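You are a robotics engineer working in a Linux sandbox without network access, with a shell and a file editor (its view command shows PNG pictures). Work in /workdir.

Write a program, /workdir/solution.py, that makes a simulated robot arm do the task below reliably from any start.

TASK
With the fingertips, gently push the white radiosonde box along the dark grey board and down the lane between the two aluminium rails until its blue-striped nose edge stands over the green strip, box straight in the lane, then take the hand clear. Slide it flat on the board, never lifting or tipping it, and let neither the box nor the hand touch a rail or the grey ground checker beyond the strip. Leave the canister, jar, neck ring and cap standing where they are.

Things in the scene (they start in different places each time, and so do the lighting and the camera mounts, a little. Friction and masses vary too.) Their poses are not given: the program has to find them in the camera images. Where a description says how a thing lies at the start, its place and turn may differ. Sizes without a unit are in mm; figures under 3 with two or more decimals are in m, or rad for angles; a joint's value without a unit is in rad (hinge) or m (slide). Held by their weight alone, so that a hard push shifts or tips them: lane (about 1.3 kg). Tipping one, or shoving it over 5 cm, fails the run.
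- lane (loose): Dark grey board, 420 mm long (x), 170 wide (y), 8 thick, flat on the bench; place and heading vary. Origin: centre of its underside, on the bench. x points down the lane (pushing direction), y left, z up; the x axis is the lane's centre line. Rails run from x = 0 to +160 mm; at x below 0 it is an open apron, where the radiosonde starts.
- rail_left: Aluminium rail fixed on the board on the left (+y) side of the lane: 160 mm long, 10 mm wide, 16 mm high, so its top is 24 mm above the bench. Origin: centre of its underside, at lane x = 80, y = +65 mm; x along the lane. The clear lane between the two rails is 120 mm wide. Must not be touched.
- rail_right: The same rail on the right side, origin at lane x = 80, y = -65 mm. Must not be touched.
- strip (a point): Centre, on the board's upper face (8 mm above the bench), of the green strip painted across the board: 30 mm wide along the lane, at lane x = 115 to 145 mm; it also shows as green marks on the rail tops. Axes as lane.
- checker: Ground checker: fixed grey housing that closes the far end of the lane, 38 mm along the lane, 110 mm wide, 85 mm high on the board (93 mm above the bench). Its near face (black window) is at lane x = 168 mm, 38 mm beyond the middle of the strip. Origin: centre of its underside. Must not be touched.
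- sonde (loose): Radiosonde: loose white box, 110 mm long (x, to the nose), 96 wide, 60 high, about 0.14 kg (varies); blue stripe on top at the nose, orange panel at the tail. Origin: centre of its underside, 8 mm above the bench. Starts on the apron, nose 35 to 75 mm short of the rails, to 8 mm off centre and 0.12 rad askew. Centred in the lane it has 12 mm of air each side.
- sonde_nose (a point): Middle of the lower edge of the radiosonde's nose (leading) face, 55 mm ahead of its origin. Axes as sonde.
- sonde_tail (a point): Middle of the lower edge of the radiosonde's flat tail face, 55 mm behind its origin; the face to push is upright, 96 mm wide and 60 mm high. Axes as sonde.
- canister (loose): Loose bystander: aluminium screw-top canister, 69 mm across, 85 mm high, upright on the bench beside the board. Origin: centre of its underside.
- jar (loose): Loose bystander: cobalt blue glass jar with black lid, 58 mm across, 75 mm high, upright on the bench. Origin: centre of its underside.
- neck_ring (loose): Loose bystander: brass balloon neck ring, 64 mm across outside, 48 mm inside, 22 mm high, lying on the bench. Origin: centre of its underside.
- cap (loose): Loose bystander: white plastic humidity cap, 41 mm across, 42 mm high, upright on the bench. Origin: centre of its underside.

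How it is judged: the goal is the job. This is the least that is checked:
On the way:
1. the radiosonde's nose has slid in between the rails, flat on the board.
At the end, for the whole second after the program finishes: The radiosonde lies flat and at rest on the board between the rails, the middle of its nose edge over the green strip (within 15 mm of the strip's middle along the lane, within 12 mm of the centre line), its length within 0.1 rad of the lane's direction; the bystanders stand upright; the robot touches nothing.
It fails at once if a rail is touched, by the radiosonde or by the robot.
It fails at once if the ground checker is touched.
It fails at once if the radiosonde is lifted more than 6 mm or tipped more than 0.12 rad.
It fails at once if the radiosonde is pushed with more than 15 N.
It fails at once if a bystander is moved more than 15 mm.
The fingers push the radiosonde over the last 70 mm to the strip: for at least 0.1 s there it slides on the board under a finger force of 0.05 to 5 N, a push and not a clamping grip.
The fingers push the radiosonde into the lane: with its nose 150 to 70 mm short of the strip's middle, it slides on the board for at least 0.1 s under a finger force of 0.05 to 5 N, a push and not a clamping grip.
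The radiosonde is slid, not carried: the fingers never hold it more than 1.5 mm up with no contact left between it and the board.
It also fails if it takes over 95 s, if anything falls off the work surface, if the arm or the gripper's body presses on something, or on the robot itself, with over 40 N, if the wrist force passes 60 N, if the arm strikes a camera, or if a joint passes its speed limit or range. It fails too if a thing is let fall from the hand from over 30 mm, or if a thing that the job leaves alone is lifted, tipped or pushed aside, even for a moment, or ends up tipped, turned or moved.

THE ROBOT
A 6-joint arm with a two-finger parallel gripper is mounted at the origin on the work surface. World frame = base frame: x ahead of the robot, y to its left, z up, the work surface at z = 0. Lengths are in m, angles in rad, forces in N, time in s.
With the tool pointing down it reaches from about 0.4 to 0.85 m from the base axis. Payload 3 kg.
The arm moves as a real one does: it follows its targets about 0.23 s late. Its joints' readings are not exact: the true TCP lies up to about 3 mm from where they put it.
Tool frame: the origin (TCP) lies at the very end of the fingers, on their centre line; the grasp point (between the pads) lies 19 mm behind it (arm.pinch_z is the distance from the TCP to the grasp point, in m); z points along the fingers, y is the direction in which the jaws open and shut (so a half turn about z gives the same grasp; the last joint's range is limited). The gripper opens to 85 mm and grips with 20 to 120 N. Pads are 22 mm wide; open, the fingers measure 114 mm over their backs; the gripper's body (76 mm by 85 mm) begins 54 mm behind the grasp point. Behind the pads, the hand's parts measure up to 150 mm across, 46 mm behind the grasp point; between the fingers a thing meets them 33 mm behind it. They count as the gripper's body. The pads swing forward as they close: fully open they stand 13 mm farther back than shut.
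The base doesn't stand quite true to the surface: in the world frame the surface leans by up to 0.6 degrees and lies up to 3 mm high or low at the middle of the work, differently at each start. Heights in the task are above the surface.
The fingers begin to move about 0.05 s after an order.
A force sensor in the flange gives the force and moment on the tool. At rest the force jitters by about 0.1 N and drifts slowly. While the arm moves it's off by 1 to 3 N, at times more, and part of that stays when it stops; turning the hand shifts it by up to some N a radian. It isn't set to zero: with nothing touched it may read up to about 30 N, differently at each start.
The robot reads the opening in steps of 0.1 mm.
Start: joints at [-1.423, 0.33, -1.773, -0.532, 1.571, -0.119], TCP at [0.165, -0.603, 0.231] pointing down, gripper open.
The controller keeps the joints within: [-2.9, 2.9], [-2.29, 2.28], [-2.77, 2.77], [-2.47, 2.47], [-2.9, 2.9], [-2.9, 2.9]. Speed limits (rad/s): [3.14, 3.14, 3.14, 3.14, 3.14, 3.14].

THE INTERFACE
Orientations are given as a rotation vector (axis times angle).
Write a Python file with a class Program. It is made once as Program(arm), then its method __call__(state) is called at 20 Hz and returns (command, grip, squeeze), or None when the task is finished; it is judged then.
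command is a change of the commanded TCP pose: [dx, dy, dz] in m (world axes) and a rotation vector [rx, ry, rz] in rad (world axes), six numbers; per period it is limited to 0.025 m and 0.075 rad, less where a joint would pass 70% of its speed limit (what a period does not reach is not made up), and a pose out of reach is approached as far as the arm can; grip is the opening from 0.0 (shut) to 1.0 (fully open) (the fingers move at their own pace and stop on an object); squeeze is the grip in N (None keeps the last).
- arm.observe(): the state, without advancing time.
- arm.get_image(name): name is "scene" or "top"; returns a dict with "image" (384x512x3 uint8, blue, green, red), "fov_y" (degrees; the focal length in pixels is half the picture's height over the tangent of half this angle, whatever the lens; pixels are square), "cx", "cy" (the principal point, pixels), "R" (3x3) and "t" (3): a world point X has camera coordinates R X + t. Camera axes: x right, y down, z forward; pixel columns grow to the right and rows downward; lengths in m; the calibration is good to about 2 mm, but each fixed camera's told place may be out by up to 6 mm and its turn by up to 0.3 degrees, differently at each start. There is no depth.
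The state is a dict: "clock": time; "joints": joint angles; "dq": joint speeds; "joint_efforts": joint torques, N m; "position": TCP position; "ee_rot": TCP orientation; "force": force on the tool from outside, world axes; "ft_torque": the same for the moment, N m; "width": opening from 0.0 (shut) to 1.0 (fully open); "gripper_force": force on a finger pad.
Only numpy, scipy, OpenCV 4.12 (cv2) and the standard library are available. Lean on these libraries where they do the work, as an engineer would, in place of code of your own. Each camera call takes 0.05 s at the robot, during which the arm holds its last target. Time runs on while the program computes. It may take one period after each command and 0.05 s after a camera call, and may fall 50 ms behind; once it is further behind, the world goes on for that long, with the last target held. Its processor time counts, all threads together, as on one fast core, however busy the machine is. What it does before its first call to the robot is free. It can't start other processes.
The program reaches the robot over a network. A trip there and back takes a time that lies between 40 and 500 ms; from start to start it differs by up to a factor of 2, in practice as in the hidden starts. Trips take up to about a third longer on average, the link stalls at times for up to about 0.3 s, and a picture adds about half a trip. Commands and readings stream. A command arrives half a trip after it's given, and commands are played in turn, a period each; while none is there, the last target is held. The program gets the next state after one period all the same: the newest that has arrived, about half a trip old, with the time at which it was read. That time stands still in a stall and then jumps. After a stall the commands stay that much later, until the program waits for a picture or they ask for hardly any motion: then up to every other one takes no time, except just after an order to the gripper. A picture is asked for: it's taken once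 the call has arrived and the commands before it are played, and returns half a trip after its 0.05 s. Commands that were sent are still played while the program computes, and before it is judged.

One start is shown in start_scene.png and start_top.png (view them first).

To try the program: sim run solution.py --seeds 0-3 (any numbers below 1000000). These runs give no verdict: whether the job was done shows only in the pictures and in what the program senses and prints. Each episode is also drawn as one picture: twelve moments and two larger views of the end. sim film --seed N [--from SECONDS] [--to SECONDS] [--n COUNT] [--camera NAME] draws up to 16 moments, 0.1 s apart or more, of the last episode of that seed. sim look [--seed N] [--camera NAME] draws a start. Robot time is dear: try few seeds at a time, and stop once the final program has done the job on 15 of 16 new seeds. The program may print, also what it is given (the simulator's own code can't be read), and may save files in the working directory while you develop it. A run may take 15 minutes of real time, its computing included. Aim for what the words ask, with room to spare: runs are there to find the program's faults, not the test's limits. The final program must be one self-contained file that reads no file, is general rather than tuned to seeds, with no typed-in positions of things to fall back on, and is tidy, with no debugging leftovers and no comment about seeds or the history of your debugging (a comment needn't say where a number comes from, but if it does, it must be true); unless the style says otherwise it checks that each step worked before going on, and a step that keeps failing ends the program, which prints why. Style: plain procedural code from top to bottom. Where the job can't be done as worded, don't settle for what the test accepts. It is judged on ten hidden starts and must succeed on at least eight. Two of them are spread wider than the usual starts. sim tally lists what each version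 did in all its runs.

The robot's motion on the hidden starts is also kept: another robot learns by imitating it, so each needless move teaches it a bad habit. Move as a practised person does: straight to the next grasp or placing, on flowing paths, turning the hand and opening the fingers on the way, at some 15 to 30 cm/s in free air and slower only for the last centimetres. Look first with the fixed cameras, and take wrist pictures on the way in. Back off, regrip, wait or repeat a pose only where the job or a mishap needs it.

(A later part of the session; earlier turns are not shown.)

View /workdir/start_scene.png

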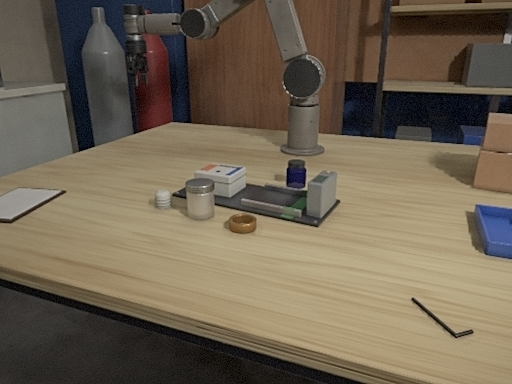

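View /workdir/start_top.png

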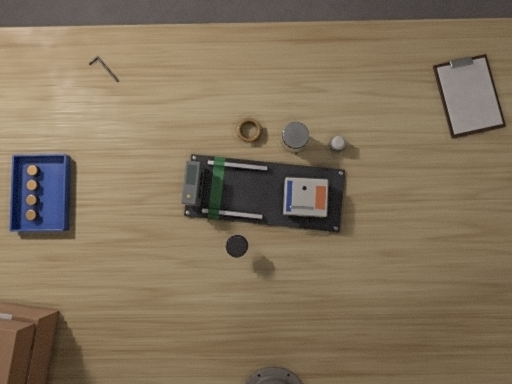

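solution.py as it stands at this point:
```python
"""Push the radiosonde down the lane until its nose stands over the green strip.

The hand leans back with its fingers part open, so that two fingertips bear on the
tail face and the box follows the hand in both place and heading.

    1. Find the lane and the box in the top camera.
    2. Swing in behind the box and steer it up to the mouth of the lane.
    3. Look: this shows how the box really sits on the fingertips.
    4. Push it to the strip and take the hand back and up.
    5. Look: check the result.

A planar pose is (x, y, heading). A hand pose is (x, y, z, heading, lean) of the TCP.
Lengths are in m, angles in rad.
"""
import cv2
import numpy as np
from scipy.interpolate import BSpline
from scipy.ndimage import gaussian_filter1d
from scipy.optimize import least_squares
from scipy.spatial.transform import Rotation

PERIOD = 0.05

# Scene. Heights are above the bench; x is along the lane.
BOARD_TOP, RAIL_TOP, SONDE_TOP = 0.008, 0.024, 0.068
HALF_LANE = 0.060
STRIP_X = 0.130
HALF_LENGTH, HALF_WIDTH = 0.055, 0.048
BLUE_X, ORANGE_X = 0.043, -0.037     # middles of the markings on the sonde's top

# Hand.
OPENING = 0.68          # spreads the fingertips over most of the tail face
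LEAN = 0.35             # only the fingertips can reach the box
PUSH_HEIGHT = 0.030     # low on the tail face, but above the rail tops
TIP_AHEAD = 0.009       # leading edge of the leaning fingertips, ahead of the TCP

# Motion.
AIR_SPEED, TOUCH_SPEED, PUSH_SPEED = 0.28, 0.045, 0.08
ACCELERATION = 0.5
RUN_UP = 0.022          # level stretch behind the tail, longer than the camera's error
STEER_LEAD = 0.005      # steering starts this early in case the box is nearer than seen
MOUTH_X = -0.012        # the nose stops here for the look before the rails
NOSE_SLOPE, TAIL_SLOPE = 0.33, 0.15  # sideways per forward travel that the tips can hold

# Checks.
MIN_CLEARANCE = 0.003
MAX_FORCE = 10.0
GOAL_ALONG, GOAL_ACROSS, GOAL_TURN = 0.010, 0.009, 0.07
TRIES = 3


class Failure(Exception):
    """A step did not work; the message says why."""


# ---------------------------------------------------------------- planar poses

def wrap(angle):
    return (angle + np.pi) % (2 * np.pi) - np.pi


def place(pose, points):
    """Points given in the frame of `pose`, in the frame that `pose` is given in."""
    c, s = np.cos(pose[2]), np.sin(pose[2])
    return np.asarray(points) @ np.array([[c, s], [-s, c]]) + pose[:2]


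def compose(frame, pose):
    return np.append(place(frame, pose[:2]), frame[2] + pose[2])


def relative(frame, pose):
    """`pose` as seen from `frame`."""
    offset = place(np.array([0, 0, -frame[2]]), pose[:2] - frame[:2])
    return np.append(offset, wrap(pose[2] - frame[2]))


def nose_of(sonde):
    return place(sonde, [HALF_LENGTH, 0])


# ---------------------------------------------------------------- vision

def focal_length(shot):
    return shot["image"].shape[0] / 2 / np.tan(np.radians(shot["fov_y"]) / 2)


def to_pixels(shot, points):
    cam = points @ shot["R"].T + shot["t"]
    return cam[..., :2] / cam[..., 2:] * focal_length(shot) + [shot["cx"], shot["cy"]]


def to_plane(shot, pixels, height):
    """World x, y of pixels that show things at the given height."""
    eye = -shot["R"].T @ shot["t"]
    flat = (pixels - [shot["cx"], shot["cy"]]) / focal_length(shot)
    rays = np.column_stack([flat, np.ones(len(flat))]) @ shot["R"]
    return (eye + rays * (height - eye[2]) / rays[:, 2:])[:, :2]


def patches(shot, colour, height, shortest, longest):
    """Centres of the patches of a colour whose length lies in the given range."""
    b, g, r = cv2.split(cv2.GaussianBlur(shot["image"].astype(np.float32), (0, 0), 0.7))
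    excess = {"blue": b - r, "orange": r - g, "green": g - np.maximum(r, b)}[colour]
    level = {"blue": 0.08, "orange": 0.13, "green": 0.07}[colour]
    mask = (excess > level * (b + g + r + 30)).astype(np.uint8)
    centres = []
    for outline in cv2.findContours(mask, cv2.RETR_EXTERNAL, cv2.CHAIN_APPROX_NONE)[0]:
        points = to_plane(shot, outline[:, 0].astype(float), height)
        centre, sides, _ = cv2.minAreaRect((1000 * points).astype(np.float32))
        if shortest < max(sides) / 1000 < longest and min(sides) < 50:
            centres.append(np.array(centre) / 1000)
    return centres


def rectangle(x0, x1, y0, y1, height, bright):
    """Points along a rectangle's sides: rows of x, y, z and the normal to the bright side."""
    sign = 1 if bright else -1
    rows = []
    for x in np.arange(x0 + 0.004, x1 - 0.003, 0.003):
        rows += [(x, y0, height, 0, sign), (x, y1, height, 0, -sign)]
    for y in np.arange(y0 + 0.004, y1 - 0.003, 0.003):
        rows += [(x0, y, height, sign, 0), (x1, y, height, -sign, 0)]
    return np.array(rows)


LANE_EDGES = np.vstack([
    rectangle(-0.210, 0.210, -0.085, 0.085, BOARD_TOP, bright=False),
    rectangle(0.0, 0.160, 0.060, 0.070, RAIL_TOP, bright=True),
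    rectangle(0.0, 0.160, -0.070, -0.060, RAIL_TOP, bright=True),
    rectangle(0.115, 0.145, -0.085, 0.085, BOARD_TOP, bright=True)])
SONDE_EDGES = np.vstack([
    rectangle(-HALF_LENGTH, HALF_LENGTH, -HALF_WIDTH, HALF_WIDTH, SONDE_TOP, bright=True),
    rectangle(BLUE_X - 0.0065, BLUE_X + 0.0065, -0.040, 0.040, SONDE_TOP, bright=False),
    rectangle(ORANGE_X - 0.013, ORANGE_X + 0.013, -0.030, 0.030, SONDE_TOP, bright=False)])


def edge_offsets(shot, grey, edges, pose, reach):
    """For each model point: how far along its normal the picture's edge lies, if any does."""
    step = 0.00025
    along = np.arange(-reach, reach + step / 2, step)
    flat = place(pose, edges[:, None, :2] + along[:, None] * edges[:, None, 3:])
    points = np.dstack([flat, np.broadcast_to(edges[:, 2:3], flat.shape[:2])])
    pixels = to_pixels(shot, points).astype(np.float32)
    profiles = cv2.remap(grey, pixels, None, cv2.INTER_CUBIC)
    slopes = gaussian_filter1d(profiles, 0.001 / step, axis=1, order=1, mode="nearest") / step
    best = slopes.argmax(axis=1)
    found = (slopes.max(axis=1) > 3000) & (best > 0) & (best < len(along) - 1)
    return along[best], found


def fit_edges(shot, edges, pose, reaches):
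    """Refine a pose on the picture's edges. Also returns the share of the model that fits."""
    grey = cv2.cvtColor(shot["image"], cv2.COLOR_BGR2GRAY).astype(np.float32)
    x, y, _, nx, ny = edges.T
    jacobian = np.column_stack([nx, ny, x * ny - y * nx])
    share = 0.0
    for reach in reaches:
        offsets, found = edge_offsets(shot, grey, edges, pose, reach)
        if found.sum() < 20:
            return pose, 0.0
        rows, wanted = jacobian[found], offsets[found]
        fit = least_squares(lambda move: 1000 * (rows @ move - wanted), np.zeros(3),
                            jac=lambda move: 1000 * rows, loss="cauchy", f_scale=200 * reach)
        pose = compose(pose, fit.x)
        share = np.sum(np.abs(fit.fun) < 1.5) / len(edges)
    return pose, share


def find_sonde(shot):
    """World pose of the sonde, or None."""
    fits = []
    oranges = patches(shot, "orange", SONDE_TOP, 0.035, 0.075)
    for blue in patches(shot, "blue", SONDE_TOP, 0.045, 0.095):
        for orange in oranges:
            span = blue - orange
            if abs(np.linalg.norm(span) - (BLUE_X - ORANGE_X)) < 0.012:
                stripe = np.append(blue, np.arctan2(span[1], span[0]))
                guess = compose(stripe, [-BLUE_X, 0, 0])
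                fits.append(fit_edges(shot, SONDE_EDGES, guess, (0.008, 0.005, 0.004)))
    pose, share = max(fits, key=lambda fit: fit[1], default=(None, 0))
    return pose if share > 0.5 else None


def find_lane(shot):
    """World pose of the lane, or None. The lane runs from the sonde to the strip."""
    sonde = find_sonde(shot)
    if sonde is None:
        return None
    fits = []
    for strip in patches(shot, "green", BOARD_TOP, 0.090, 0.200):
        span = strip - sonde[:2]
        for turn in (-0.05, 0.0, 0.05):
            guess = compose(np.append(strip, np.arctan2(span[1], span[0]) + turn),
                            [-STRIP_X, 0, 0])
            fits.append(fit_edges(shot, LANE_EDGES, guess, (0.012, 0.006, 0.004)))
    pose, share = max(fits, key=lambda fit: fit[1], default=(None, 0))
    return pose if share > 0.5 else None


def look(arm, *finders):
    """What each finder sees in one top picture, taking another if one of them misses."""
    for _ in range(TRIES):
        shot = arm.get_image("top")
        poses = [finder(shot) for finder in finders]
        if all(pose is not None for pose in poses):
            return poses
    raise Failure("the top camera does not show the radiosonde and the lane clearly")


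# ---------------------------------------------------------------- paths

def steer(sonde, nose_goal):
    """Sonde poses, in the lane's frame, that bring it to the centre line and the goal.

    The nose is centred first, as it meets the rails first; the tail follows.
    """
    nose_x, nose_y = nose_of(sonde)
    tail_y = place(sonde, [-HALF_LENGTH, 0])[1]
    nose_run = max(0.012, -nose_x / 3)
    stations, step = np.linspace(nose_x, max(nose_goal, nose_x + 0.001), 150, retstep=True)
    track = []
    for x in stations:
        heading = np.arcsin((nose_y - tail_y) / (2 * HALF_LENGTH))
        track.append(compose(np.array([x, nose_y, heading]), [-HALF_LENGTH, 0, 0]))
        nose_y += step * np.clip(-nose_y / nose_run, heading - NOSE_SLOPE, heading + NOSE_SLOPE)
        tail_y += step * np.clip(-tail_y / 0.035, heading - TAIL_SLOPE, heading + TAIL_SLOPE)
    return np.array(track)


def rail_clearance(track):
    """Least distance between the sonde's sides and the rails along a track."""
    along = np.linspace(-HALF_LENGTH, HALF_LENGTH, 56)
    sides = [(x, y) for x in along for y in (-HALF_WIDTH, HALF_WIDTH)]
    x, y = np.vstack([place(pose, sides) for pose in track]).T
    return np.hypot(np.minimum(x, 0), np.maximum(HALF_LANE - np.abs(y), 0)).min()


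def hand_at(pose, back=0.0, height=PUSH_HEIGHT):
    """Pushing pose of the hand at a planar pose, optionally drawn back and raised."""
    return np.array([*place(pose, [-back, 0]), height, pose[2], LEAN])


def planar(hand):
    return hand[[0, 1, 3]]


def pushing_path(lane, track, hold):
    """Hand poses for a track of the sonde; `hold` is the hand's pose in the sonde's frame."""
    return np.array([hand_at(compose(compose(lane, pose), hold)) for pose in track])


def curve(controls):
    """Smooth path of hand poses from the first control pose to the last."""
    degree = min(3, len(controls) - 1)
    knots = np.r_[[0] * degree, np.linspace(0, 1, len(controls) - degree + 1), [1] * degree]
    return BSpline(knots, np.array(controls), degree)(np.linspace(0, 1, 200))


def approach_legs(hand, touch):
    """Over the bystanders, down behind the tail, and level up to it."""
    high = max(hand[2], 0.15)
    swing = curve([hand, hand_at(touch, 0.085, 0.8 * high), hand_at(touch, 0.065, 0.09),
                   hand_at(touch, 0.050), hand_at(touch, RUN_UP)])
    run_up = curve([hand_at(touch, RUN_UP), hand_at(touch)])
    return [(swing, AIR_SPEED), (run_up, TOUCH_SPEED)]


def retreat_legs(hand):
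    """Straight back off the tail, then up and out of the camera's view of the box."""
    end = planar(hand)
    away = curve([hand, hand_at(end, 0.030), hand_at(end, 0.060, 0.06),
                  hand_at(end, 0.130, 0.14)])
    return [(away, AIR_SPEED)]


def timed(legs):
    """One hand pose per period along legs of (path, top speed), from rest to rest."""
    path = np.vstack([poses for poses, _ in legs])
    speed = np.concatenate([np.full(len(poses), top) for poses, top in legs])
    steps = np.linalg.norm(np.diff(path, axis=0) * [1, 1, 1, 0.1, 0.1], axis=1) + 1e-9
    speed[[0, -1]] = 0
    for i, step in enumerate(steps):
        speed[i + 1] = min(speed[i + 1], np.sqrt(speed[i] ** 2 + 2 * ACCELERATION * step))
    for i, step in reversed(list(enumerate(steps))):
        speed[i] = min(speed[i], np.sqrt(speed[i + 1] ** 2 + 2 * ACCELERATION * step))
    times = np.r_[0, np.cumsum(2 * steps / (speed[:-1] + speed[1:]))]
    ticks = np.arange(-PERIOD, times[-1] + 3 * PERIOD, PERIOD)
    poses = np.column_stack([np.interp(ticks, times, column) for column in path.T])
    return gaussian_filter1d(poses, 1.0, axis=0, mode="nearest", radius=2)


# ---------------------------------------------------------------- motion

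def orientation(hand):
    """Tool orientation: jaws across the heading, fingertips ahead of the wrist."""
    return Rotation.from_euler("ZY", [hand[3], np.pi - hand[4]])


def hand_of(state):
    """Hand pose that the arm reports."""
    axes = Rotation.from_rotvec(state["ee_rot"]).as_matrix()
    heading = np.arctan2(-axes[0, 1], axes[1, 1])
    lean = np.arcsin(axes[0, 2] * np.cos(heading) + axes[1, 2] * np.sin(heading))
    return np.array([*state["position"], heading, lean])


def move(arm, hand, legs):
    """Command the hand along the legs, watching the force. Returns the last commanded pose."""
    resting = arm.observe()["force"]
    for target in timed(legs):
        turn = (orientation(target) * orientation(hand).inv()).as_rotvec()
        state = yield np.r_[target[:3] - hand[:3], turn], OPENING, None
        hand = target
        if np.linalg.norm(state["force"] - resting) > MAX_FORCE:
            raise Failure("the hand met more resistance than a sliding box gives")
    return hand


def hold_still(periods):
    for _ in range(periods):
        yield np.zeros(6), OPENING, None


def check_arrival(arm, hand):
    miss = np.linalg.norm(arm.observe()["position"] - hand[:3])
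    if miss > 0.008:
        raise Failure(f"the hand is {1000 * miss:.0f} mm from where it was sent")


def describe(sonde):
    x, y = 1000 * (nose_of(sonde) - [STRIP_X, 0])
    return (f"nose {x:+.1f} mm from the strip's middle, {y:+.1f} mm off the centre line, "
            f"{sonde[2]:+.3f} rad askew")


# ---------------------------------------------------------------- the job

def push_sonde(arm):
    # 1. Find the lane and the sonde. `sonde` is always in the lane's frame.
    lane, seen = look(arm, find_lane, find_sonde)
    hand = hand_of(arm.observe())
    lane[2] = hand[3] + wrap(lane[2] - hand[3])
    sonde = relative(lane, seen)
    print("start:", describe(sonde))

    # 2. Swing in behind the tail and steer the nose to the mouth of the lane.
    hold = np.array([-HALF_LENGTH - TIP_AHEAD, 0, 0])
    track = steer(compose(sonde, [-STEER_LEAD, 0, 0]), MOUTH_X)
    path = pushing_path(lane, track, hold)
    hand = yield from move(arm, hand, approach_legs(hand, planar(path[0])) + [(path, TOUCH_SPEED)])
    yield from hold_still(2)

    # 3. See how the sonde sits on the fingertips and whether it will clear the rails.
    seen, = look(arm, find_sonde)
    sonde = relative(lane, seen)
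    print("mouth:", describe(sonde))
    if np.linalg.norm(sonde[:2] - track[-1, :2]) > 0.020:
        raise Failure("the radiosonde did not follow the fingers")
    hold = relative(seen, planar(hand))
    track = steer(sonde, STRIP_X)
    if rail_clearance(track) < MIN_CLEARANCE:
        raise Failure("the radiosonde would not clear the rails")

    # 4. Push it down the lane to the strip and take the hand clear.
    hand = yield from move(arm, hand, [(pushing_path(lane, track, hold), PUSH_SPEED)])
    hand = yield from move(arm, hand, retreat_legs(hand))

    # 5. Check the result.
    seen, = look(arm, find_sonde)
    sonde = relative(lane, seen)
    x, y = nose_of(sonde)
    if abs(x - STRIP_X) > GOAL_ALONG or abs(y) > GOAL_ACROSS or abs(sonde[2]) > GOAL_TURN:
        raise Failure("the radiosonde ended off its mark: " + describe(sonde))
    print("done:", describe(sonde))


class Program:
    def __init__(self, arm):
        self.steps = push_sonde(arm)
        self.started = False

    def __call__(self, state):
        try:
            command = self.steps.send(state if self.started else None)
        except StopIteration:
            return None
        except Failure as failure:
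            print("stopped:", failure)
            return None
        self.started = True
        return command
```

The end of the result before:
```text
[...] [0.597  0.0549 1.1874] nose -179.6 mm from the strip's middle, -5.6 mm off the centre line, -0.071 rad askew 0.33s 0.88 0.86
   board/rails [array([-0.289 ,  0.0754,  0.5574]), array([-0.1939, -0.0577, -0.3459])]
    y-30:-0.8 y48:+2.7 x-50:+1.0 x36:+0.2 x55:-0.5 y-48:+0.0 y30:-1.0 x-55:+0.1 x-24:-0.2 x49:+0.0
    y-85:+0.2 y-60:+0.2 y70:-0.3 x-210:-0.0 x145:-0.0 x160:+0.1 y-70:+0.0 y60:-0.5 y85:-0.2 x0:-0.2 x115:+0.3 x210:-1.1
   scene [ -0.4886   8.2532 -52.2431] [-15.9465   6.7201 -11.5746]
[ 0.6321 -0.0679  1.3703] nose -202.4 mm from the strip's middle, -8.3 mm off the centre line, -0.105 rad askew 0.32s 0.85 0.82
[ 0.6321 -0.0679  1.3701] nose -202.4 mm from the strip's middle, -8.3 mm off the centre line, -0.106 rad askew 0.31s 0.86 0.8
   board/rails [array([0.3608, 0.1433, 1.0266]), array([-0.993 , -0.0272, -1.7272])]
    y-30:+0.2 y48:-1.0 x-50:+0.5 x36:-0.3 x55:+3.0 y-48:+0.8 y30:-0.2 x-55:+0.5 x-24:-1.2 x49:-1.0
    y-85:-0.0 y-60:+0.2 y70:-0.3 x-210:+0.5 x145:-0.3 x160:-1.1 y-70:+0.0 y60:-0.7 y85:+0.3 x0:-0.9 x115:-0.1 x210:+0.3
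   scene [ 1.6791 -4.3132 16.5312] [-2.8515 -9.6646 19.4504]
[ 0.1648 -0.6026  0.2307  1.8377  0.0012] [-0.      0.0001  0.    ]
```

```bash
cd /workdir; python3 - <<'E'
s=open('solution.py').read()
a=s.index('def find_lane');b=s.index('# ---------------------------------------------------------------- paths')
s=s[:a]+'''def find_lane(shot, sonde):
    """World pose of the lane, or None. The lane runs from the sonde to the strip."""
    for strip in patches(shot, "green", BOARD_TOP, 0.090, 0.200):
        span = strip - sonde[:2]
        for turn in (0.0, -0.05, 0.05):
            at_strip = np.append(strip, np.arctan2(span[1], span[0]) + turn)
            guess = compose(at_strip, [-STRIP_X, 0, 0])
            pose, share = fit_edges(shot, LANE_EDGES, guess, (0.014, 0.007, 0.004))
            if share > 0.6:
                return pose
    return None


def look(arm, lane=None):
    """The lane's world pose, found unless it is given, and the sonde's pose in the lane."""
    for _ in range(TRIES):
        shot = arm.get_image("top")
        sonde = find_sonde(shot)
        if sonde is None:
            continue
        if lane is None:
            lane = find_lane(shot, sonde)
        if lane is not None:
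            return lane, relative(lane, sonde)
    raise Failure("the top camera does not show the radiosonde and the lane clearly")


'''+s[b:]
s=s.replace("lane, seen = look(arm, find_lane, find_sonde)","lane, sonde = look(arm)").replace("    sonde = relative(lane, seen)\n","").replace("seen, = look(arm, find_sonde)","_, sonde = look(arm, lane)").replace("relative(seen, planar(hand))","relative(compose(lane, sonde), planar(hand))")
open('solution.py','w').write(s)
E
cat > logtail.py <<'E'

import pickle, time
_P=Program
class _Arm:
    def __init__(s,a): s.a=a; s.shots=[]
    def observe(s): return s.a.observe()
    def get_image(s,n):
        c=s.a.get_image(n); s.shots.append((s.a.observe(),c)); return c
class Program:
    def __init__(s,arm):
        s.arm=_Arm(arm); s.p=_P(s.arm); s.log=[]
    def __call__(s,st):
        r=s.p(st); s.log.append((st,r))
        if r is None:
            sc=s.arm.a.get_image('scene')
            n='data/r%d.pkl'%time.time_ns(); print(n)
            pickle.dump((s.log,s.arm.shots,sc),open(n,'wb'))
        return r
E
sed 's/^    track = steer(sonde, STRIP_X)/&\n    print("hold",(hold*1000).round(1),"clear",round(1000*rail_clearance(track),1))/' solution.py | cat - logtail.py > dev.py; sim run dev.py --seeds 3; ls pics
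```

```text
seed 3: ran (12.61 s)
  peaks (forces smoothed over 0.04 s; joint_speed as a share of its limit): {'wrist_N': 1.22, 'joint_speed': 0.23}
  printed:
    start: nose -200.6 mm from the strip's middle, -5.3 mm off the centre line, -0.082 rad askew
    mouth: nose -147.0 mm from the strip's middle, -0.9 mm off the centre line, -0.009 rad askew
    hold [-59.    0.6  -0. ] clear 11.8
    done: nose +0.9 mm from the strip's middle, +0.8 mm off the centre line, +0.004 rad askew
    data/r1799223907869158654.pkl
seed 3 drawn, picture: /workdir/pics/film_7_3.png
1 run
film_7_3.png
```

View /workdir/pics/film_7_3.png

```bash
cd /workdir; cat > an.py <<'E'
import pickle,sys,glob
from solution import *
np.set_printoptions(precision=3,suppress=True,linewidth=170)
f=sorted(glob.glob('data/r*.pkl'))[-1] if len(sys.argv)<2 else sys.argv[1]
log,shots,sc=pickle.load(open(f,'rb'))
p=log[0][0]['position'].copy();f0=log[0][0]['force']
for i,(st,r) in enumerate(log):
    if r is not None: p+=r[0][:3]
    if i%4==0 or r is None: print(i,'%.2f'%st['clock'],p*1000,hand_of(st)*[1000,1000,1000,1,1],st['force']-f0,round(st['width'],2), None if r is None else round(np.linalg.norm(r[0][:3])*20,3))
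print([s['clock'] for s,_ in shots],log[-1][0]['joints'])
ims=[cv2.resize(c['image'][90:290,130:400],None,fx=3,fy=3,interpolation=cv2.INTER_CUBIC) for c in [c for _,c in shots][:3]+[sc]]
cv2.imwrite('T.png',np.vstack([np.hstack(ims[:2]),np.hstack(ims[2:4])]))
E
python3 an.py; sim film --seed 3 --from 2.5 --to 11.5 --n 16 --camera scene
```

View /workdir/T.png

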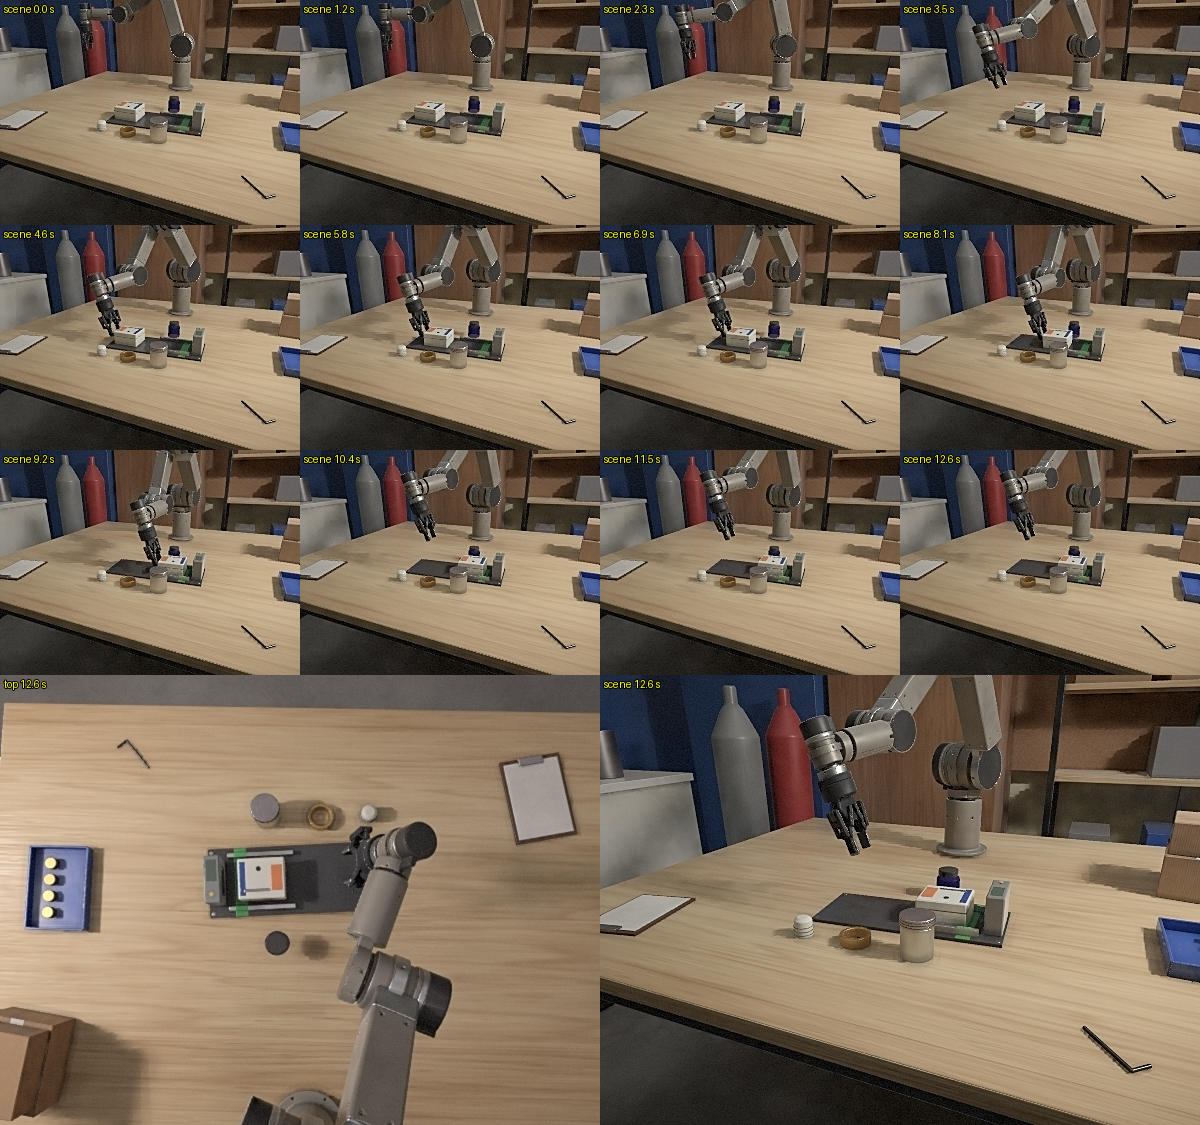

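```text
0 0.00 [ 164.975 -602.506  230.712] [ 164.841 -602.621  230.726    1.838    0.001] [0. 0. 0.] 1.0 0.004
4 0.62 [ 172.214 -596.307  229.925] [ 164.843 -602.624  230.732    1.838    0.001] [-0.049 -0.124  0.16 ] 1.0 0.065
8 0.80 [ 188.719 -582.168  228.101] [ 164.834 -602.623  230.732    1.838    0.001] [ 0.069 -0.125 -0.048] 1.0 0.157
12 0.97 [ 222.182 -553.466  224.242] [ 164.834 -602.624  230.73     1.838    0.001] [ 0.073 -0.071 -0.26 ] 0.88 0.256
16 1.22 [ 263.907 -517.607  219.09 ] [ 167.262 -601.698  232.306    1.833   -0.001] [-0.982 -1.282 -0.751] 0.68 0.279
20 1.42 [ 305.983 -481.35   213.433] [ 180.706 -590.023  230.263    1.826    0.011] [-0.522 -0.688 -1.018] 0.68 0.279
24 1.62 [ 347.952 -445.061  207.211] [ 207.432 -567.417  227.061    1.81     0.033] [-1.02  -0.827 -0.323] 0.68 0.279
28 1.79 [ 389.778 -408.738  200.264] [ 239.171 -540.202  223.212    1.79     0.059] [ 0.21  -1.963 -0.335] 0.68 0.279
32 2.02 [ 431.401 -372.378  192.348] [ 285.686 -500.698  217.241    1.76     0.095] [-0.663  0.306 -0.006] 0.68 0.279
36 2.19 [ 472.708 -335.986  183.042] [ 322.35  -469.201  212.082    1.737    0.125] [-0.497 -0.104 -2.26 ] 0.68 0.279
40 2.41 [ 513.45  -299.591  171.537] [ 366.798 -428.464  206.788    1.708    0.159] [-0.096 -1.033  1.376] 0.68 0.279
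44 2.61 [ 552.877 -263.38   155.813] [ 407.461 -391.041  198.245    1.681    0.195] [-0.199 -0.805 -1.198] 0.68 0.279
48 2.81 [ 586.158 -229.668  128.131] [ 448.749 -354.945  189.796    1.654    0.228] [ 0.158 -1.27  -0.903] 0.68 0.273
52 2.97 [ 594.064 -211.543   78.4  ] [ 480.366 -325.542  181.116    1.633    0.258] [ 0.117 -1.549 -1.418] 0.68 0.267
56 3.19 [ 594.225 -194.202   40.27 ] [ 524.552 -284.206  165.819    1.604    0.297] [-0.76  -1.41  -1.303] 0.68 0.173
60 3.42 [ 594.402 -174.847   30.225] [ 565.557 -245.264  141.912    1.578    0.329] [-0.226 -0.723  0.248] 0.68 0.076
64 3.62 [ 594.491 -165.012   29.997] [ 588.776 -222.67   105.967    1.567    0.339] [ 0.097 -1.224 -0.68 ] 0.68 0.045
68 3.79 [ 594.573 -156.013   29.997] [ 593.187 -206.721   67.953    1.564    0.343] [ 0.442 -0.048 -0.95 ] 0.68 0.045
72 3.98 [ 594.837 -147.136   29.997] [ 594.042 -188.702   44.135    1.563    0.344] [-0.052 -1.162 -0.361] 0.68 0.044
76 4.22 [ 595.218 -138.355   29.997] [ 594.557 -171.045   33.814    1.562    0.347] [ 0.833 -1.004 -0.366] 0.68 0.044
80 4.40 [ 595.361 -129.471   29.997] [ 594.476 -161.675   31.466    1.562    0.348] [-0.19  -1.314  0.022] 0.68 0.045
84 4.61 [ 595.319 -120.532   29.997] [ 594.273 -151.89    29.813    1.566    0.349] [ 0.269 -0.546 -0.148] 0.68 0.045
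88 4.82 [ 595.133 -111.567   29.997] [ 594.116 -142.353   28.154    1.58     0.351] [-0.243 -0.723  0.554] 0.68 0.045
92 5.02 [ 594.838 -102.59    29.997] [ 594.315 -133.413   28.164    1.593    0.351] [ 0.55  -1.485 -1.311] 0.68 0.045
96 5.22 [594.46  -93.607  29.997] [ 594.972 -124.836   29.753    1.607    0.35 ] [-0.15  -1.469 -1.507] 0.68 0.045
100 5.39 [594.155 -87.273  29.997] [ 595.018 -117.224   30.251    1.619    0.349] [ 0.119 -1.496 -0.638] 0.68 0.014
104 5.60 [594.144 -87.058  29.997] [ 594.916 -107.806   30.492    1.627    0.349] [ 0.348 -1.58  -1.306] 0.68 0.0
108 6.45 [593.939 -83.964  29.997] [594.071 -87.425  30.566   1.634   0.349] [ 0.056 -1.109 -0.215] 0.68 0.037
112 6.66 [592.955 -69.524  29.997] [594.075 -87.36   30.575   1.634   0.349] [ 0.101 -0.682 -0.045] 0.68 0.08
116 6.83 [591.835 -53.564  29.997] [594.07  -87.303  30.572   1.634   0.349] [-0.241 -0.88   0.062] 0.68 0.08
120 7.03 [590.698 -37.605  29.997] [593.867 -84.721  30.56    1.635   0.348] [-0.007 -2.177 -0.681] 0.68 0.08
124 7.25 [589.552 -21.646  29.997] [593.113 -72.313  30.567   1.639   0.349] [ 0.11  -1.791 -0.546] 0.68 0.08
128 7.42 [588.401  -5.687  29.997] [592.248 -59.471  30.562   1.642   0.349] [-0.08  -1.081 -1.242] 0.68 0.08
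132 7.64 [587.246  10.271  29.997] [591.121 -43.326  30.577   1.643   0.349] [-0.099 -1.124 -0.903] 0.68 0.08
136 7.81 [586.09   26.229  29.997] [590.308 -32.285  30.572   1.643   0.349] [-0.028 -2.467 -0.632] 0.68 0.08
140 8.02 [584.932  42.187  29.997] [589.191 -16.604  30.571   1.643   0.349] [-0.019 -1.944  0.398] 0.68 0.08
144 8.24 [583.888  56.564  29.997] [588.043   1.172  30.93    1.643   0.349] [-0.095 -1.317 -1.075] 0.68 0.057
148 8.43 [583.67   59.569  29.997] [587.287  16.358  31.74    1.643   0.348] [ 0.014 -1.324 -0.544] 0.68 0.001
152 8.63 [583.893  56.501  30.173] [586.698  32.211  33.062   1.643   0.348] [-0.352 -1.031 -1.195] 0.68 0.038
156 8.78 [585.268  37.572  35.81 ] [585.933  43.405  33.018   1.643   0.348] [ 0.042 -1.    -0.506] 0.68 0.137
160 9.03 [587.602   5.458  59.124] [584.105  56.484  31.198   1.643   0.349] [ 0.371 -1.015 -0.328] 0.68 0.237
164 9.21 [590.27  -31.268  96.384] [583.869  57.772  30.911   1.643   0.349] [-0.222 -1.428  0.088] 0.68 0.251
168 9.45 [592.117 -56.687 124.714] [580.652  46.063  30.334   1.646   0.354] [-1.24  -0.47  -1.108] 0.68 0.153
172 9.65 [592.98  -68.561 138.247] [584.541  21.092  47.627   1.644   0.357] [-0.421 -0.595 -1.485] 0.68 0.052
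176 9.84 [593.091 -70.089 139.997] [587.953 -11.179  76.598   1.643   0.356] [-0.08  -0.903 -1.149] 0.68 0.001
177 9.89 [593.091 -70.089 139.997] [588.725 -19.254  84.745   1.643   0.356] [ 0.523 -1.056 -0.847] 0.68 None
[0.4167, 6.3, 10.5667] [-0.287  0.543 -1.983 -0.821  1.902  1.19 ]
picture: /workdir/pics/part_0_3.png
```

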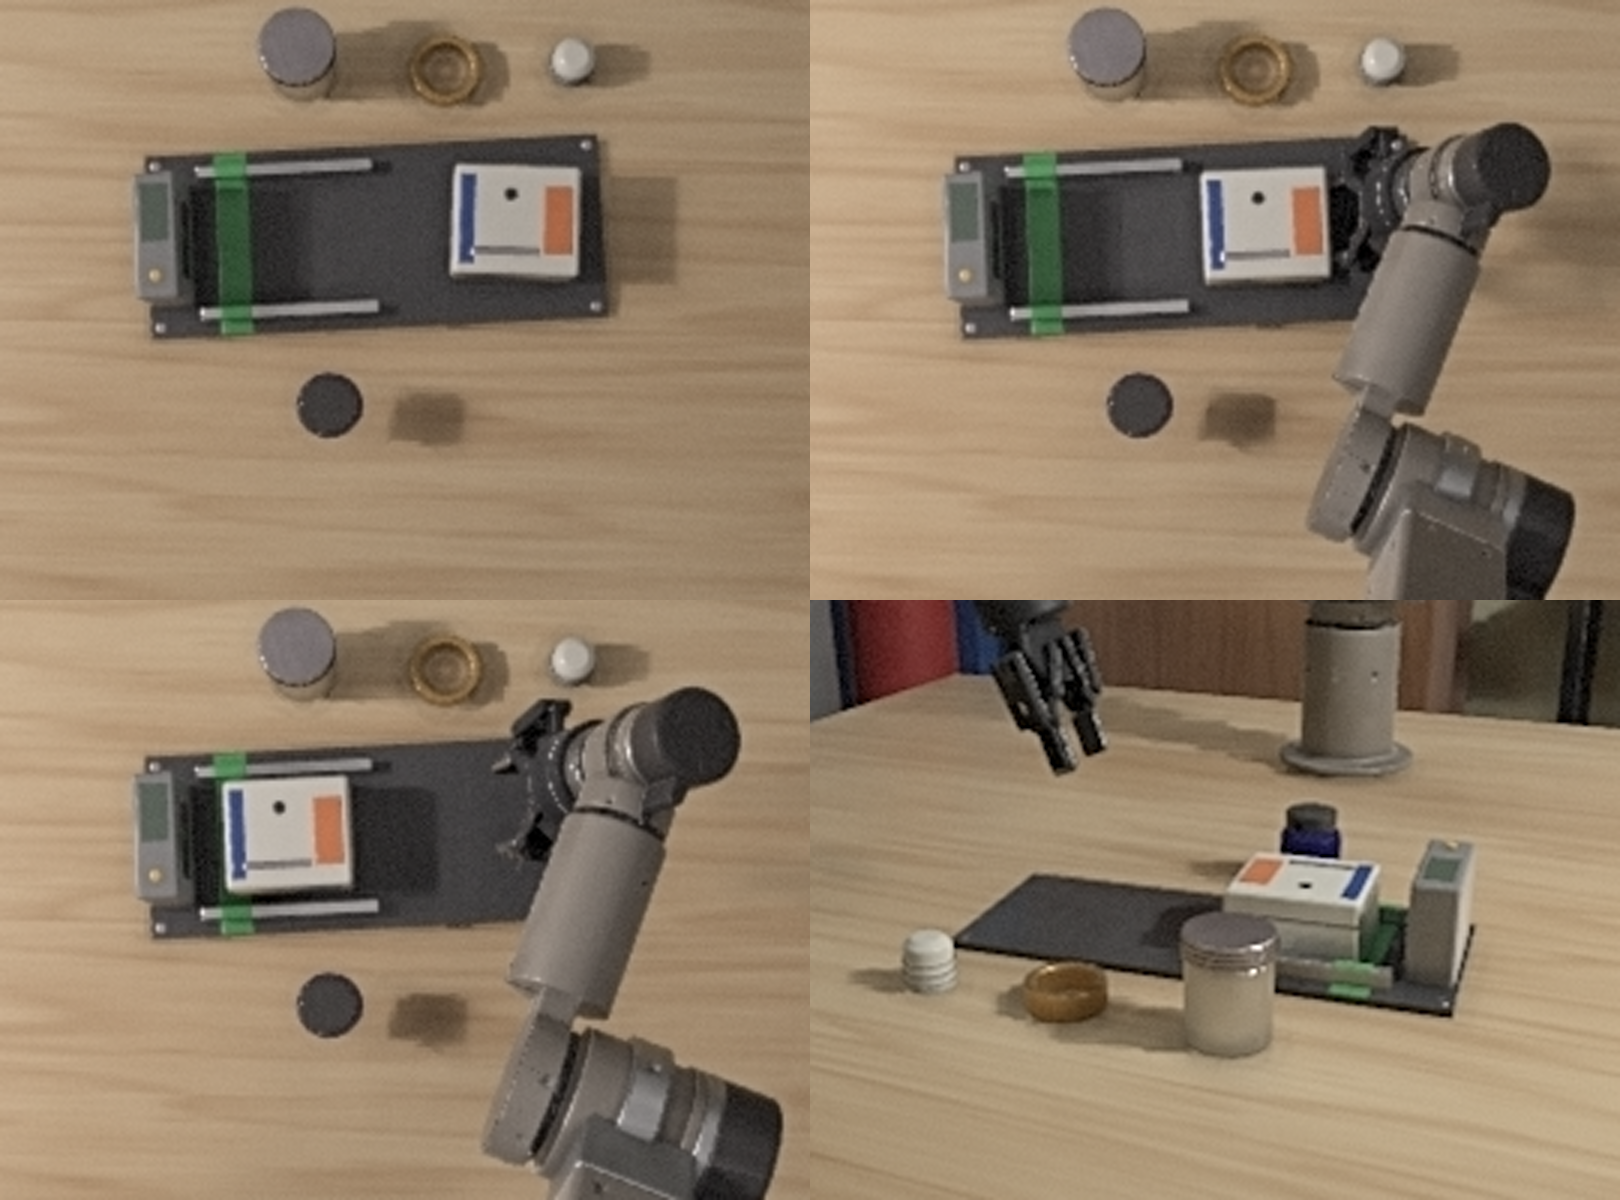

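```bash
cd /workdir; python3 - <<'E'
s=open('solution.py').read()
a=s.index('def push_sonde');b=s.index('class Program')
s=s[:a]+'''def push_sonde(arm):
    # 1. Find the lane and the sonde. `sonde` is always in the lane's frame.
    lane, sonde = look(arm)
    print("start:", describe(sonde))
    hand = hand_of(arm.observe())
    lane[2] = hand[3] + wrap(lane[2] - hand[3])

    # 2. Swing in behind the tail and steer the nose to the mouth of the lane.
    hold = np.array([-HALF_LENGTH - TIP_AHEAD, 0, 0])
    track = steer(compose(sonde, [-STEER_LEAD, 0, 0]), MOUTH_X)
    path = pushing_path(lane, track, hold)
    hand = yield from move(arm, hand, approach_legs(hand, path[0]) + [(path, TOUCH_SPEED)])
    yield from hold_still(2)

    # 3. See how the sonde sits on the fingertips.
    _, sonde = look(arm, lane)
    print("mouth:", describe(sonde))
    if np.linalg.norm(arm.observe()["position"] - hand[:3]) > MAX_HAND_MISS:
        raise Failure("the hand did not get to where it was sent")
    if np.linalg.norm(sonde[:2] - track[-1, :2]) > MAX_SONDE_MISS:
        yield from move(arm, hand, retreat_legs(hand))
        raise Failure("the radiosonde did not follow the fingers")
    pushing = hand

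    for attempt in range(TRIES):
        # 4. Push it down the lane to the strip and take the hand clear.
        track = steer(sonde, STRIP_X)
        if rail_clearance(track) < MIN_CLEARANCE:
            if attempt == 0:
                yield from move(arm, hand, retreat_legs(hand))
            raise Failure("the radiosonde would not clear the rails")
        hold = relative(compose(lane, sonde), planar(pushing))
        path = pushing_path(lane, track, hold)
        way_in = approach_legs(hand, path[0]) if attempt else []
        pushing = yield from move(arm, hand, way_in + [(path, PUSH_SPEED)])
        hand = yield from move(arm, pushing, retreat_legs(pushing))

        # 5. Check the result. Only a sonde that stopped short can be pushed again.
        _, sonde = look(arm, lane)
        along, across = nose_of(sonde) - [STRIP_X, 0]
        if abs(along) < GOAL_ALONG and abs(across) < GOAL_ACROSS and abs(sonde[2]) < GOAL_TURN:
            print("done:", describe(sonde))
            return
        if along > -GOAL_ALONG:
            break
    raise Failure("the radiosonde ended off its mark: " + describe(sonde))


'''+s[b:]
a=s.index('def check_arrival');b=s.index('def describe')
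s=s[:a]+s[b:]
s=s.replace('''MAX_FORCE = 10.0
''','''MAX_FORCE = 10.0        # N, change from the reading at the start of a move
MAX_HAND_MISS, MAX_SONDE_MISS = 0.008, 0.025
''').replace("MIN_CLEARANCE = 0.003","MIN_CLEARANCE = 0.002")
s=s.replace("= 0.33, 0.15  # sideways per forward travel that the tips can hold","= 0.55, 0.15  # most sideways travel per forward travel")
s=s.replace('''    """Hand poses for a track of the sonde; `hold` is the hand's pose in the sonde's frame."""
    return np.array([hand_at(compose(compose(lane, pose), hold)) for pose in track])
''','''    """Hand poses for a track of the sonde; `hold` is the hand's pose in the sonde's frame.

    A pushed box squares up to the two fingertips, so any angle between them is faded out.
    """
    fade = np.exp(-(track[:, 0] - track[0, 0]) / 0.020)
    return np.array([hand_at(compose(compose(lane, pose), hold * [1, 1, left]))
                     for pose, left in zip(track, fade)])
''')
s=s.replace('''def approach_legs(hand, touch):
    """Over the bystanders, down behind the tail, and level up to it."""
    high = max(hand[2], 0.15)
    swing = curve([hand, hand_at(touch, 0.085, 0.8 * high),''','''def approach_legs(hand, touching):
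    """Over the bystanders, down behind the tail, and level up to the touching pose."""
    touch = planar(touching)
    swing = curve([hand, hand_at(touch, 0.085, 0.8 * hand[2]),''')
open('solution.py','w').write(s)
E
time sim look --seed 10 --camera top; python3 -c "
import cv2,glob
for f in glob.glob('pics/*'): print(f,cv2.imread(f).shape)"
```

```text
picture: /workdir/pics/look_1.png
pics/part_0_3.png (900, 1200, 3)
pics/look_1.png (384, 512, 3)
pics/film_7_3.png (1125, 1200, 3)

real	0m3.848s
user	0m0.039s
sys	0m0.025s
```

```bash
cd /workdir; mkdir -p looks; for s in $(seq 10 69); do p=$(sim look --seed $s --camera top | awk '{print $2}'); mv $p looks/$s.png; done
cat > vl.py <<'E'
import pickle,glob,time
from solution import *
np.set_printoptions(precision=3,suppress=True,linewidth=170)
c=pickle.load(open(sorted(glob.glob('data/c*.pkl'))[3],'rb'))['top']
for s in range(10,70):
    c['image']=cv2.imread(f'looks/{s}.png');t=time.process_time()
    B=find_sonde(c);L=None if B is None else find_lane(c,B);t=time.process_time()-t
    if L is None: print(s,'FAIL',B);continue
    r=relative(L,B)
    print(s,L,describe(r),'%.2fs'%t,round(fit_edges(c,LANE_EDGES,L,[.004])[1],2),round(fit_edges(c,SONDE_EDGES,B,[.004])[1],2),'clear %.1f'%(1000*rail_clearance(steer(r,STRIP_X))))
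E
python3 vl.py
```

```text
10 [ 0.644 -0.049  1.218] nose -180.6 mm from the strip's middle, +2.7 mm off the centre line, +0.079 rad askew 0.15s 0.66 0.63 clear 11.9
11 FAIL [ 0.56  -0.195  1.063]
12 [ 0.521 -0.003  1.263] nose -189.0 mm from the strip's middle, -9.8 mm off the centre line, -0.093 rad askew 0.13s 0.69 0.95 clear 11.6
13 [0.532 0.055 1.356] nose -198.4 mm from the strip's middle, +0.8 mm off the centre line, -0.121 rad askew 0.09s 0.67 0.84 clear 11.7
14 [0.674 0.104 1.868] nose -177.9 mm from the strip's middle, +4.8 mm off the centre line, +0.048 rad askew 0.08s 0.73 0.96 clear 11.8
15 FAIL [ 0.571 -0.13   1.092]
16 FAIL [ 0.53  -0.069  1.528]
17 [ 0.526 -0.072  1.427] nose -194.5 mm from the strip's middle, +2.4 mm off the centre line, +0.030 rad askew 0.08s 0.82 0.93 clear 11.9
18 FAIL [ 0.552 -0.036  1.18 ]
19 FAIL [ 0.471 -0.005  1.178]
20 [0.51  0.12  1.583] nose -188.6 mm from the strip's middle, +1.0 mm off the centre line, +0.120 rad askew 0.08s 0.69 0.88 clear 11.7
21 FAIL [ 0.557 -0.072  1.122]
22 [0.561 0.04  1.709] nose -186.0 mm from the strip's middle, +12.4 mm off the centre line, +0.084 rad askew 0.08s 0.84 0.85 clear 11.4
23 FAIL [ 0.547 -0.131  1.126]
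24 [0.645 0.004 1.543] nose -180.5 mm from the strip's middle, -3.9 mm off the centre line, -0.100 rad askew 0.09s 0.76 0.97 clear 11.8
25 FAIL [ 0.613 -0.273  1.532]
26 FAIL [ 0.522 -0.087  1.647]
27 FAIL [ 0.558 -0.143  1.317]
28 FAIL [0.481 0.033 1.24 ]
29 [ 0.555 -0.07   1.374] nose -198.1 mm from the strip's middle, -7.9 mm off the centre line, -0.029 rad askew 0.08s 0.86 0.74 clear 11.6
30 [ 0.634 -0.054  1.675] nose -172.4 mm from the strip's middle, -0.1 mm off the centre line, -0.092 rad askew 0.08s 0.84 0.86 clear 11.7
31 FAIL [ 0.632 -0.076  1.438]
32 [ 0.579 -0.084  1.427] nose -177.0 mm from the strip's middle, +12.1 mm off the centre line, +0.045 rad askew 0.08s 0.9 0.9 clear 11.4
33 [ 0.517 -0.052  1.319] nose -182.0 mm from the strip's middle, +0.5 mm off the centre line, +0.010 rad askew 0.08s 0.84 0.88 clear 12.0
34 FAIL None
35 FAIL [ 0.598 -0.203  2.079]
36 [ 0.525 -0.059  1.462] nose -178.7 mm from the strip's middle, +6.4 mm off the centre line, +0.094 rad askew 0.08s 0.81 0.78 clear 11.7
37 [0.455 0.09  1.763] nose -192.5 mm from the strip's middle, -7.0 mm off the centre line, -0.105 rad askew 0.08s 0.86 0.99 clear 11.7
38 [ 0.544 -0.081  1.665] nose -164.2 mm from the strip's middle, -6.5 mm off the centre line, +0.004 rad askew 0.08s 0.63 0.8 clear 11.7
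39 FAIL [ 0.543 -0.152  1.335]
40 FAIL [ 0.474 -0.047  1.14 ]
41 [0.581 0.092 1.856] nose -171.4 mm from the strip's middle, -0.9 mm off the centre line, +0.027 rad askew 0.09s 0.83 0.99 clear 11.9
42 [0.57  0.013 1.71 ] nose -201.8 mm from the strip's middle, +12.0 mm off the centre line, +0.069 rad askew 0.10s 0.79 0.76 clear 11.5
43 [ 0.533 -0.02   1.855] nose -181.8 mm from the strip's middle, -6.5 mm off the centre line, -0.058 rad askew 0.09s 0.78 0.83 clear 11.7
44 [ 0.518 -0.065  2.013] nose -195.5 mm from the strip's middle, +3.1 mm off the centre line, -0.039 rad askew 0.21s 0.6 0.82 clear 11.8
45 [ 0.642 -0.077  1.843] nose -183.7 mm from the strip's middle, +5.9 mm off the centre line, +0.026 rad askew 0.14s 0.9 0.95 clear 11.7
46 FAIL [ 0.528 -0.066  1.747]
47 [ 0.61  -0.017  1.234] nose -166.3 mm from the strip's middle, +4.0 mm off the centre line, +0.086 rad askew 0.15s 0.81 0.87 clear 11.8
48 [ 0.546 -0.089  1.712] nose -177.9 mm from the strip's middle, +7.2 mm off the centre line, +0.009 rad askew 0.15s 0.92 0.97 clear 11.7
49 [0.592 0.091 1.693] nose -175.3 mm from the strip's middle, -2.1 mm off the centre line, +0.118 rad askew 0.15s 0.67 0.85 clear 11.4
50 [0.553 0.12  1.994] nose -196.1 mm from the strip's middle, +3.8 mm off the centre line, +0.009 rad askew 0.14s 0.72 0.95 clear 11.8
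51 FAIL [ 0.491 -0.103  1.355]
52 [0.506 0.055 1.13 ] nose -182.5 mm from the strip's middle, +2.5 mm off the centre line, -0.115 rad askew 0.14s 0.68 0.91 clear 11.5
53 [0.635 0.172 1.976] nose -201.1 mm from the strip's middle, +7.1 mm off the centre line, +0.045 rad askew 0.13s 0.76 0.97 clear 11.7
54 [ 0.664 -0.039  1.641] nose -200.0 mm from the strip's middle, -4.1 mm off the centre line, -0.096 rad askew 0.14s 0.82 0.75 clear 11.8
55 FAIL [ 0.499 -0.099  1.415]
56 FAIL [ 0.677 -0.05   1.752]
57 [0.51  0.029 1.428] nose -187.4 mm from the strip's middle, -2.1 mm off the centre line, +0.054 rad askew 0.11s 0.81 0.96 clear 11.8
58 [ 0.521 -0.083  1.286] nose -165.9 mm from the strip's middle, -11.5 mm off the centre line, -0.090 rad askew 0.15s 0.59 0.87 clear 11.3
59 [0.497 0.016 1.434] nose -199.5 mm from the strip's middle, +0.7 mm off the centre line, +0.118 rad askew 0.30s 0.87 0.86 clear 11.8
60 FAIL [ 0.603 -0.001  2.104]
61 [ 0.595 -0.069  1.745] nose -185.9 mm from the strip's middle, +14.8 mm off the centre line, +0.113 rad askew 0.16s 0.7 0.83 clear 11.2
62 FAIL [ 0.535 -0.124  1.473]
63 [0.556 0.074 1.585] nose -198.5 mm from the strip's middle, -5.7 mm off the centre line, -0.055 rad askew 0.15s 0.76 0.88 clear 11.7
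64 [0.49  0.095 1.423] nose -170.9 mm from the strip's middle, -5.3 mm off the centre line, +0.029 rad askew 0.07s 0.77 0.97 clear 11.7
65 [0.606 0.13  1.295] nose -168.6 mm from the strip's middle, -2.8 mm off the centre line, -0.106 rad askew 0.13s 0.72 0.75 clear 11.7
66 [ 0.665 -0.056  1.672] nose -184.9 mm from the strip's middle, +5.0 mm off the centre line, -0.016 rad askew 0.13s 0.9 0.93 clear 11.8
67 [ 0.632 -0.092  1.368] nose -180.1 mm from the strip's middle, -2.4 mm off the centre line, -0.033 rad askew 0.13s 0.85 0.91 clear 11.9
68 [0.564 0.112 1.707] nose -162.8 mm from the strip's middle, +2.6 mm off the centre line, +0.008 rad askew 0.12s 0.83 0.97 clear 11.9
69 FAIL [ 0.544 -0.086  1.754]
```

```bash
cd /workdir; cat > vl.py <<'E'
import pickle,glob,time
from solution import *
np.set_printoptions(precision=3,suppress=True,linewidth=170)
c=pickle.load(open(sorted(glob.glob('data/c*.pkl'))[3],'rb'))['top'];t0=c['t'].copy()
for s in range(10,70):
    c['image']=cv2.imread(f'looks/{s}.png');R={}
    for dz in range(-50,51,10):
        c['t']=t0+[0,0,dz/1000]
        B=find_sonde(c);L=None if B is None else find_lane(c,B)
        if L is not None: R[dz]=(round(fit_edges(c,LANE_EDGES,L,[.004])[1],2),round(fit_edges(c,SONDE_EDGES,B,[.004])[1],2),L,relative(L,B))
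    if not R: print(s,'FAIL');continue
    k=max(R,key=lambda k:R[k][0]);a,b,L,r=R[k]
    print(s,k,(min(R),max(R),len(R)),a,b,L,(nose_of(r)*1000).round(1),round(r[2],3))
E
python3 vl.py
```

```text
10 20 (0, 30, 4) 0.83 0.86 [ 0.646 -0.048  1.216] [-55.4   0.9] 0.082
11 20 (20, 40, 3) 0.85 0.99 [ 0.617 -0.091  1.148] [-66.7   2. ] -0.087
12 10 (0, 30, 4) 0.84 0.88 [ 0.521 -0.002  1.264] [-61.6  -9.5] -0.092
13 20 (0, 30, 4) 0.85 0.98 [0.532 0.058 1.358] [-72.3   1.7] -0.12
14 0 (-20, 10, 4) 0.73 0.96 [0.674 0.104 1.868] [-47.9   4.8] 0.048
15 FAIL
16 20 (10, 40, 4) 0.8 0.95 [0.535 0.033 1.447] [-47.7  -3.8] 0.08
17 10 (-10, 20, 4) 0.88 0.98 [ 0.526 -0.072  1.426] [-66.4   2.2] 0.03
18 20 (10, 30, 3) 0.86 0.98 [0.591 0.046 1.163] [-35.3   3.9] 0.02
19 FAIL
20 10 (0, 30, 4) 0.85 0.95 [0.51  0.123 1.586] [-60.6   1.4] 0.117
21 FAIL
22 -10 (-20, 10, 4) 0.86 0.84 [0.561 0.039 1.709] [-54.8  12.8] 0.082
23 30 (10, 40, 4) 0.86 0.87 [ 0.594 -0.04   1.192] [-49.9   3.4] -0.068
24 10 (0, 20, 3) 0.86 0.99 [0.646 0.005 1.543] [-52.4  -3.8] -0.097
25 20 (10, 40, 4) 0.77 0.95 [ 0.621 -0.15   1.471] [-72.8  -1.2] 0.064
26 30 (10, 40, 4) 0.83 0.94 [0.507 0.007 1.734] [-42.6  -2.1] -0.083
27 20 (10, 30, 3) 0.88 0.73 [ 0.582 -0.057  1.383] [-37.5   2.3] -0.07
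28 30 (20, 40, 3) 0.79 0.99 [0.531 0.15  1.133] [-72.8   4.6] 0.111
29 0 (-10, 10, 3) 0.86 0.74 [ 0.555 -0.07   1.374] [-68.1  -7.9] -0.029
30 0 (-10, 20, 4) 0.84 0.86 [ 0.634 -0.054  1.675] [-42.4  -0.1] -0.092
31 30 (10, 40, 4) 0.83 0.97 [0.631 0.028 1.512] [-50.3 -12.3] -0.073
32 0 (-20, 10, 4) 0.9 0.9 [ 0.579 -0.084  1.427] [-47.   12.1] 0.045
33 -10 (-20, 10, 4) 0.88 0.88 [ 0.518 -0.052  1.319] [-50.5   0.6] 0.011
34 30 (10, 40, 4) 0.86 0.99 [ 0.541 -0.067  1.679] [-56.4  10.9] 0.099
35 FAIL
36 10 (-10, 20, 4) 0.87 0.95 [ 0.525 -0.058  1.463] [-50.5   6.4] 0.092
37 0 (-10, 10, 3) 0.86 0.99 [0.455 0.09  1.763] [-62.5  -7. ] -0.105
38 10 (0, 30, 4) 0.82 0.91 [ 0.544 -0.081  1.665] [-36.5  -6.5] 0.002
39 30 (10, 40, 4) 0.88 0.78 [ 0.568 -0.053  1.396] [-52.3   2.1] -0.062
40 20 (10, 30, 3) 0.82 0.99 [0.518 0.044 1.177] [-46.5   5.1] -0.038
41 -10 (-20, 10, 4) 0.86 0.98 [0.581 0.091 1.856] [-40.3  -0.9] 0.025
42 10 (-10, 10, 3) 0.8 0.87 [0.571 0.014 1.711] [-73.5  12. ] 0.068
43 -10 (-20, 0, 3) 0.86 0.87 [ 0.533 -0.02   1.854] [-50.1  -6.5] -0.058
44 20 (0, 30, 4) 0.88 0.98 [ 0.518 -0.065  2.014] [-68.6   3.9] -0.04
45 0 (-20, 10, 4) 0.9 0.95 [ 0.642 -0.077  1.843] [-53.7   5.9] 0.026
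46 20 (10, 30, 3) 0.85 0.98 [0.512 0.024 1.684] [-37.5  -1.4] 0.065
47 -10 (-20, 10, 4) 0.82 0.85 [ 0.61  -0.017  1.234] [-35.2   4.6] 0.087
48 0 (-10, 20, 4) 0.92 0.97 [ 0.546 -0.089  1.712] [-47.9   7.2] 0.009
49 10 (0, 30, 4) 0.81 0.97 [0.592 0.093 1.692] [-47.   -2.3] 0.117
50 -10 (-20, 0, 3) 0.82 0.96 [0.553 0.118 1.992] [-64.2   3.5] 0.011
51 20 (10, 30, 3) 0.83 0.97 [ 0.513 -0.009  1.296] [-43.8   0.1] 0.059
52 10 (0, 30, 4) 0.81 0.98 [0.505 0.056 1.128] [-54.5   2.1] -0.115
53 -20 (-20, 0, 3) 0.77 0.71 [0.634 0.167 1.975] [-67.8   7.5] 0.047
54 10 (0, 20, 3) 0.88 0.84 [ 0.665 -0.039  1.642] [-71.5  -4.1] -0.099
55 30 (10, 40, 4) 0.87 0.97 [0.532 0.004 1.308] [-56.   10.8] 0.104
56 20 (10, 30, 3) 0.85 0.97 [0.652 0.053 1.793] [-51.8  -5.2] -0.035
57 10 (0, 20, 3) 0.85 0.96 [0.51  0.029 1.427] [-58.5  -2.3] 0.054
58 10 (0, 30, 4) 0.85 0.97 [ 0.522 -0.083  1.284] [-37.9 -11.8] -0.09
59 0 (-10, 10, 3) 0.87 0.86 [0.497 0.016 1.434] [-69.5   0.7] 0.118
60 FAIL
61 10 (0, 30, 4) 0.89 0.93 [ 0.594 -0.068  1.744] [-57.7  14. ] 0.112
62 30 (10, 40, 4) 0.82 0.85 [ 0.562 -0.028  1.384] [-48.7  13.9] 0.092
63 -10 (-20, 10, 4) 0.77 0.95 [0.556 0.073 1.585] [-66.6  -5. ] -0.054
64 -10 (-20, 10, 4) 0.84 0.99 [0.491 0.093 1.423] [-39.5  -5.2] 0.03
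65 -10 (-20, 0, 3) 0.8 0.82 [0.605 0.128 1.296] [-37.1  -2.4] -0.111
66 0 (-20, 10, 4) 0.9 0.93 [ 0.665 -0.056  1.672] [-54.9   5. ] -0.016
67 10 (-10, 20, 4) 0.87 0.94 [ 0.632 -0.092  1.368] [-51.8  -2.4] -0.032
68 10 (-10, 20, 4) 0.85 0.98 [0.564 0.113 1.706] [-33.6   2.5] 0.007
69 20 (10, 30, 3) 0.81 0.98 [0.529 0.021 1.77 ] [-54.3   5.6] -0.018
```

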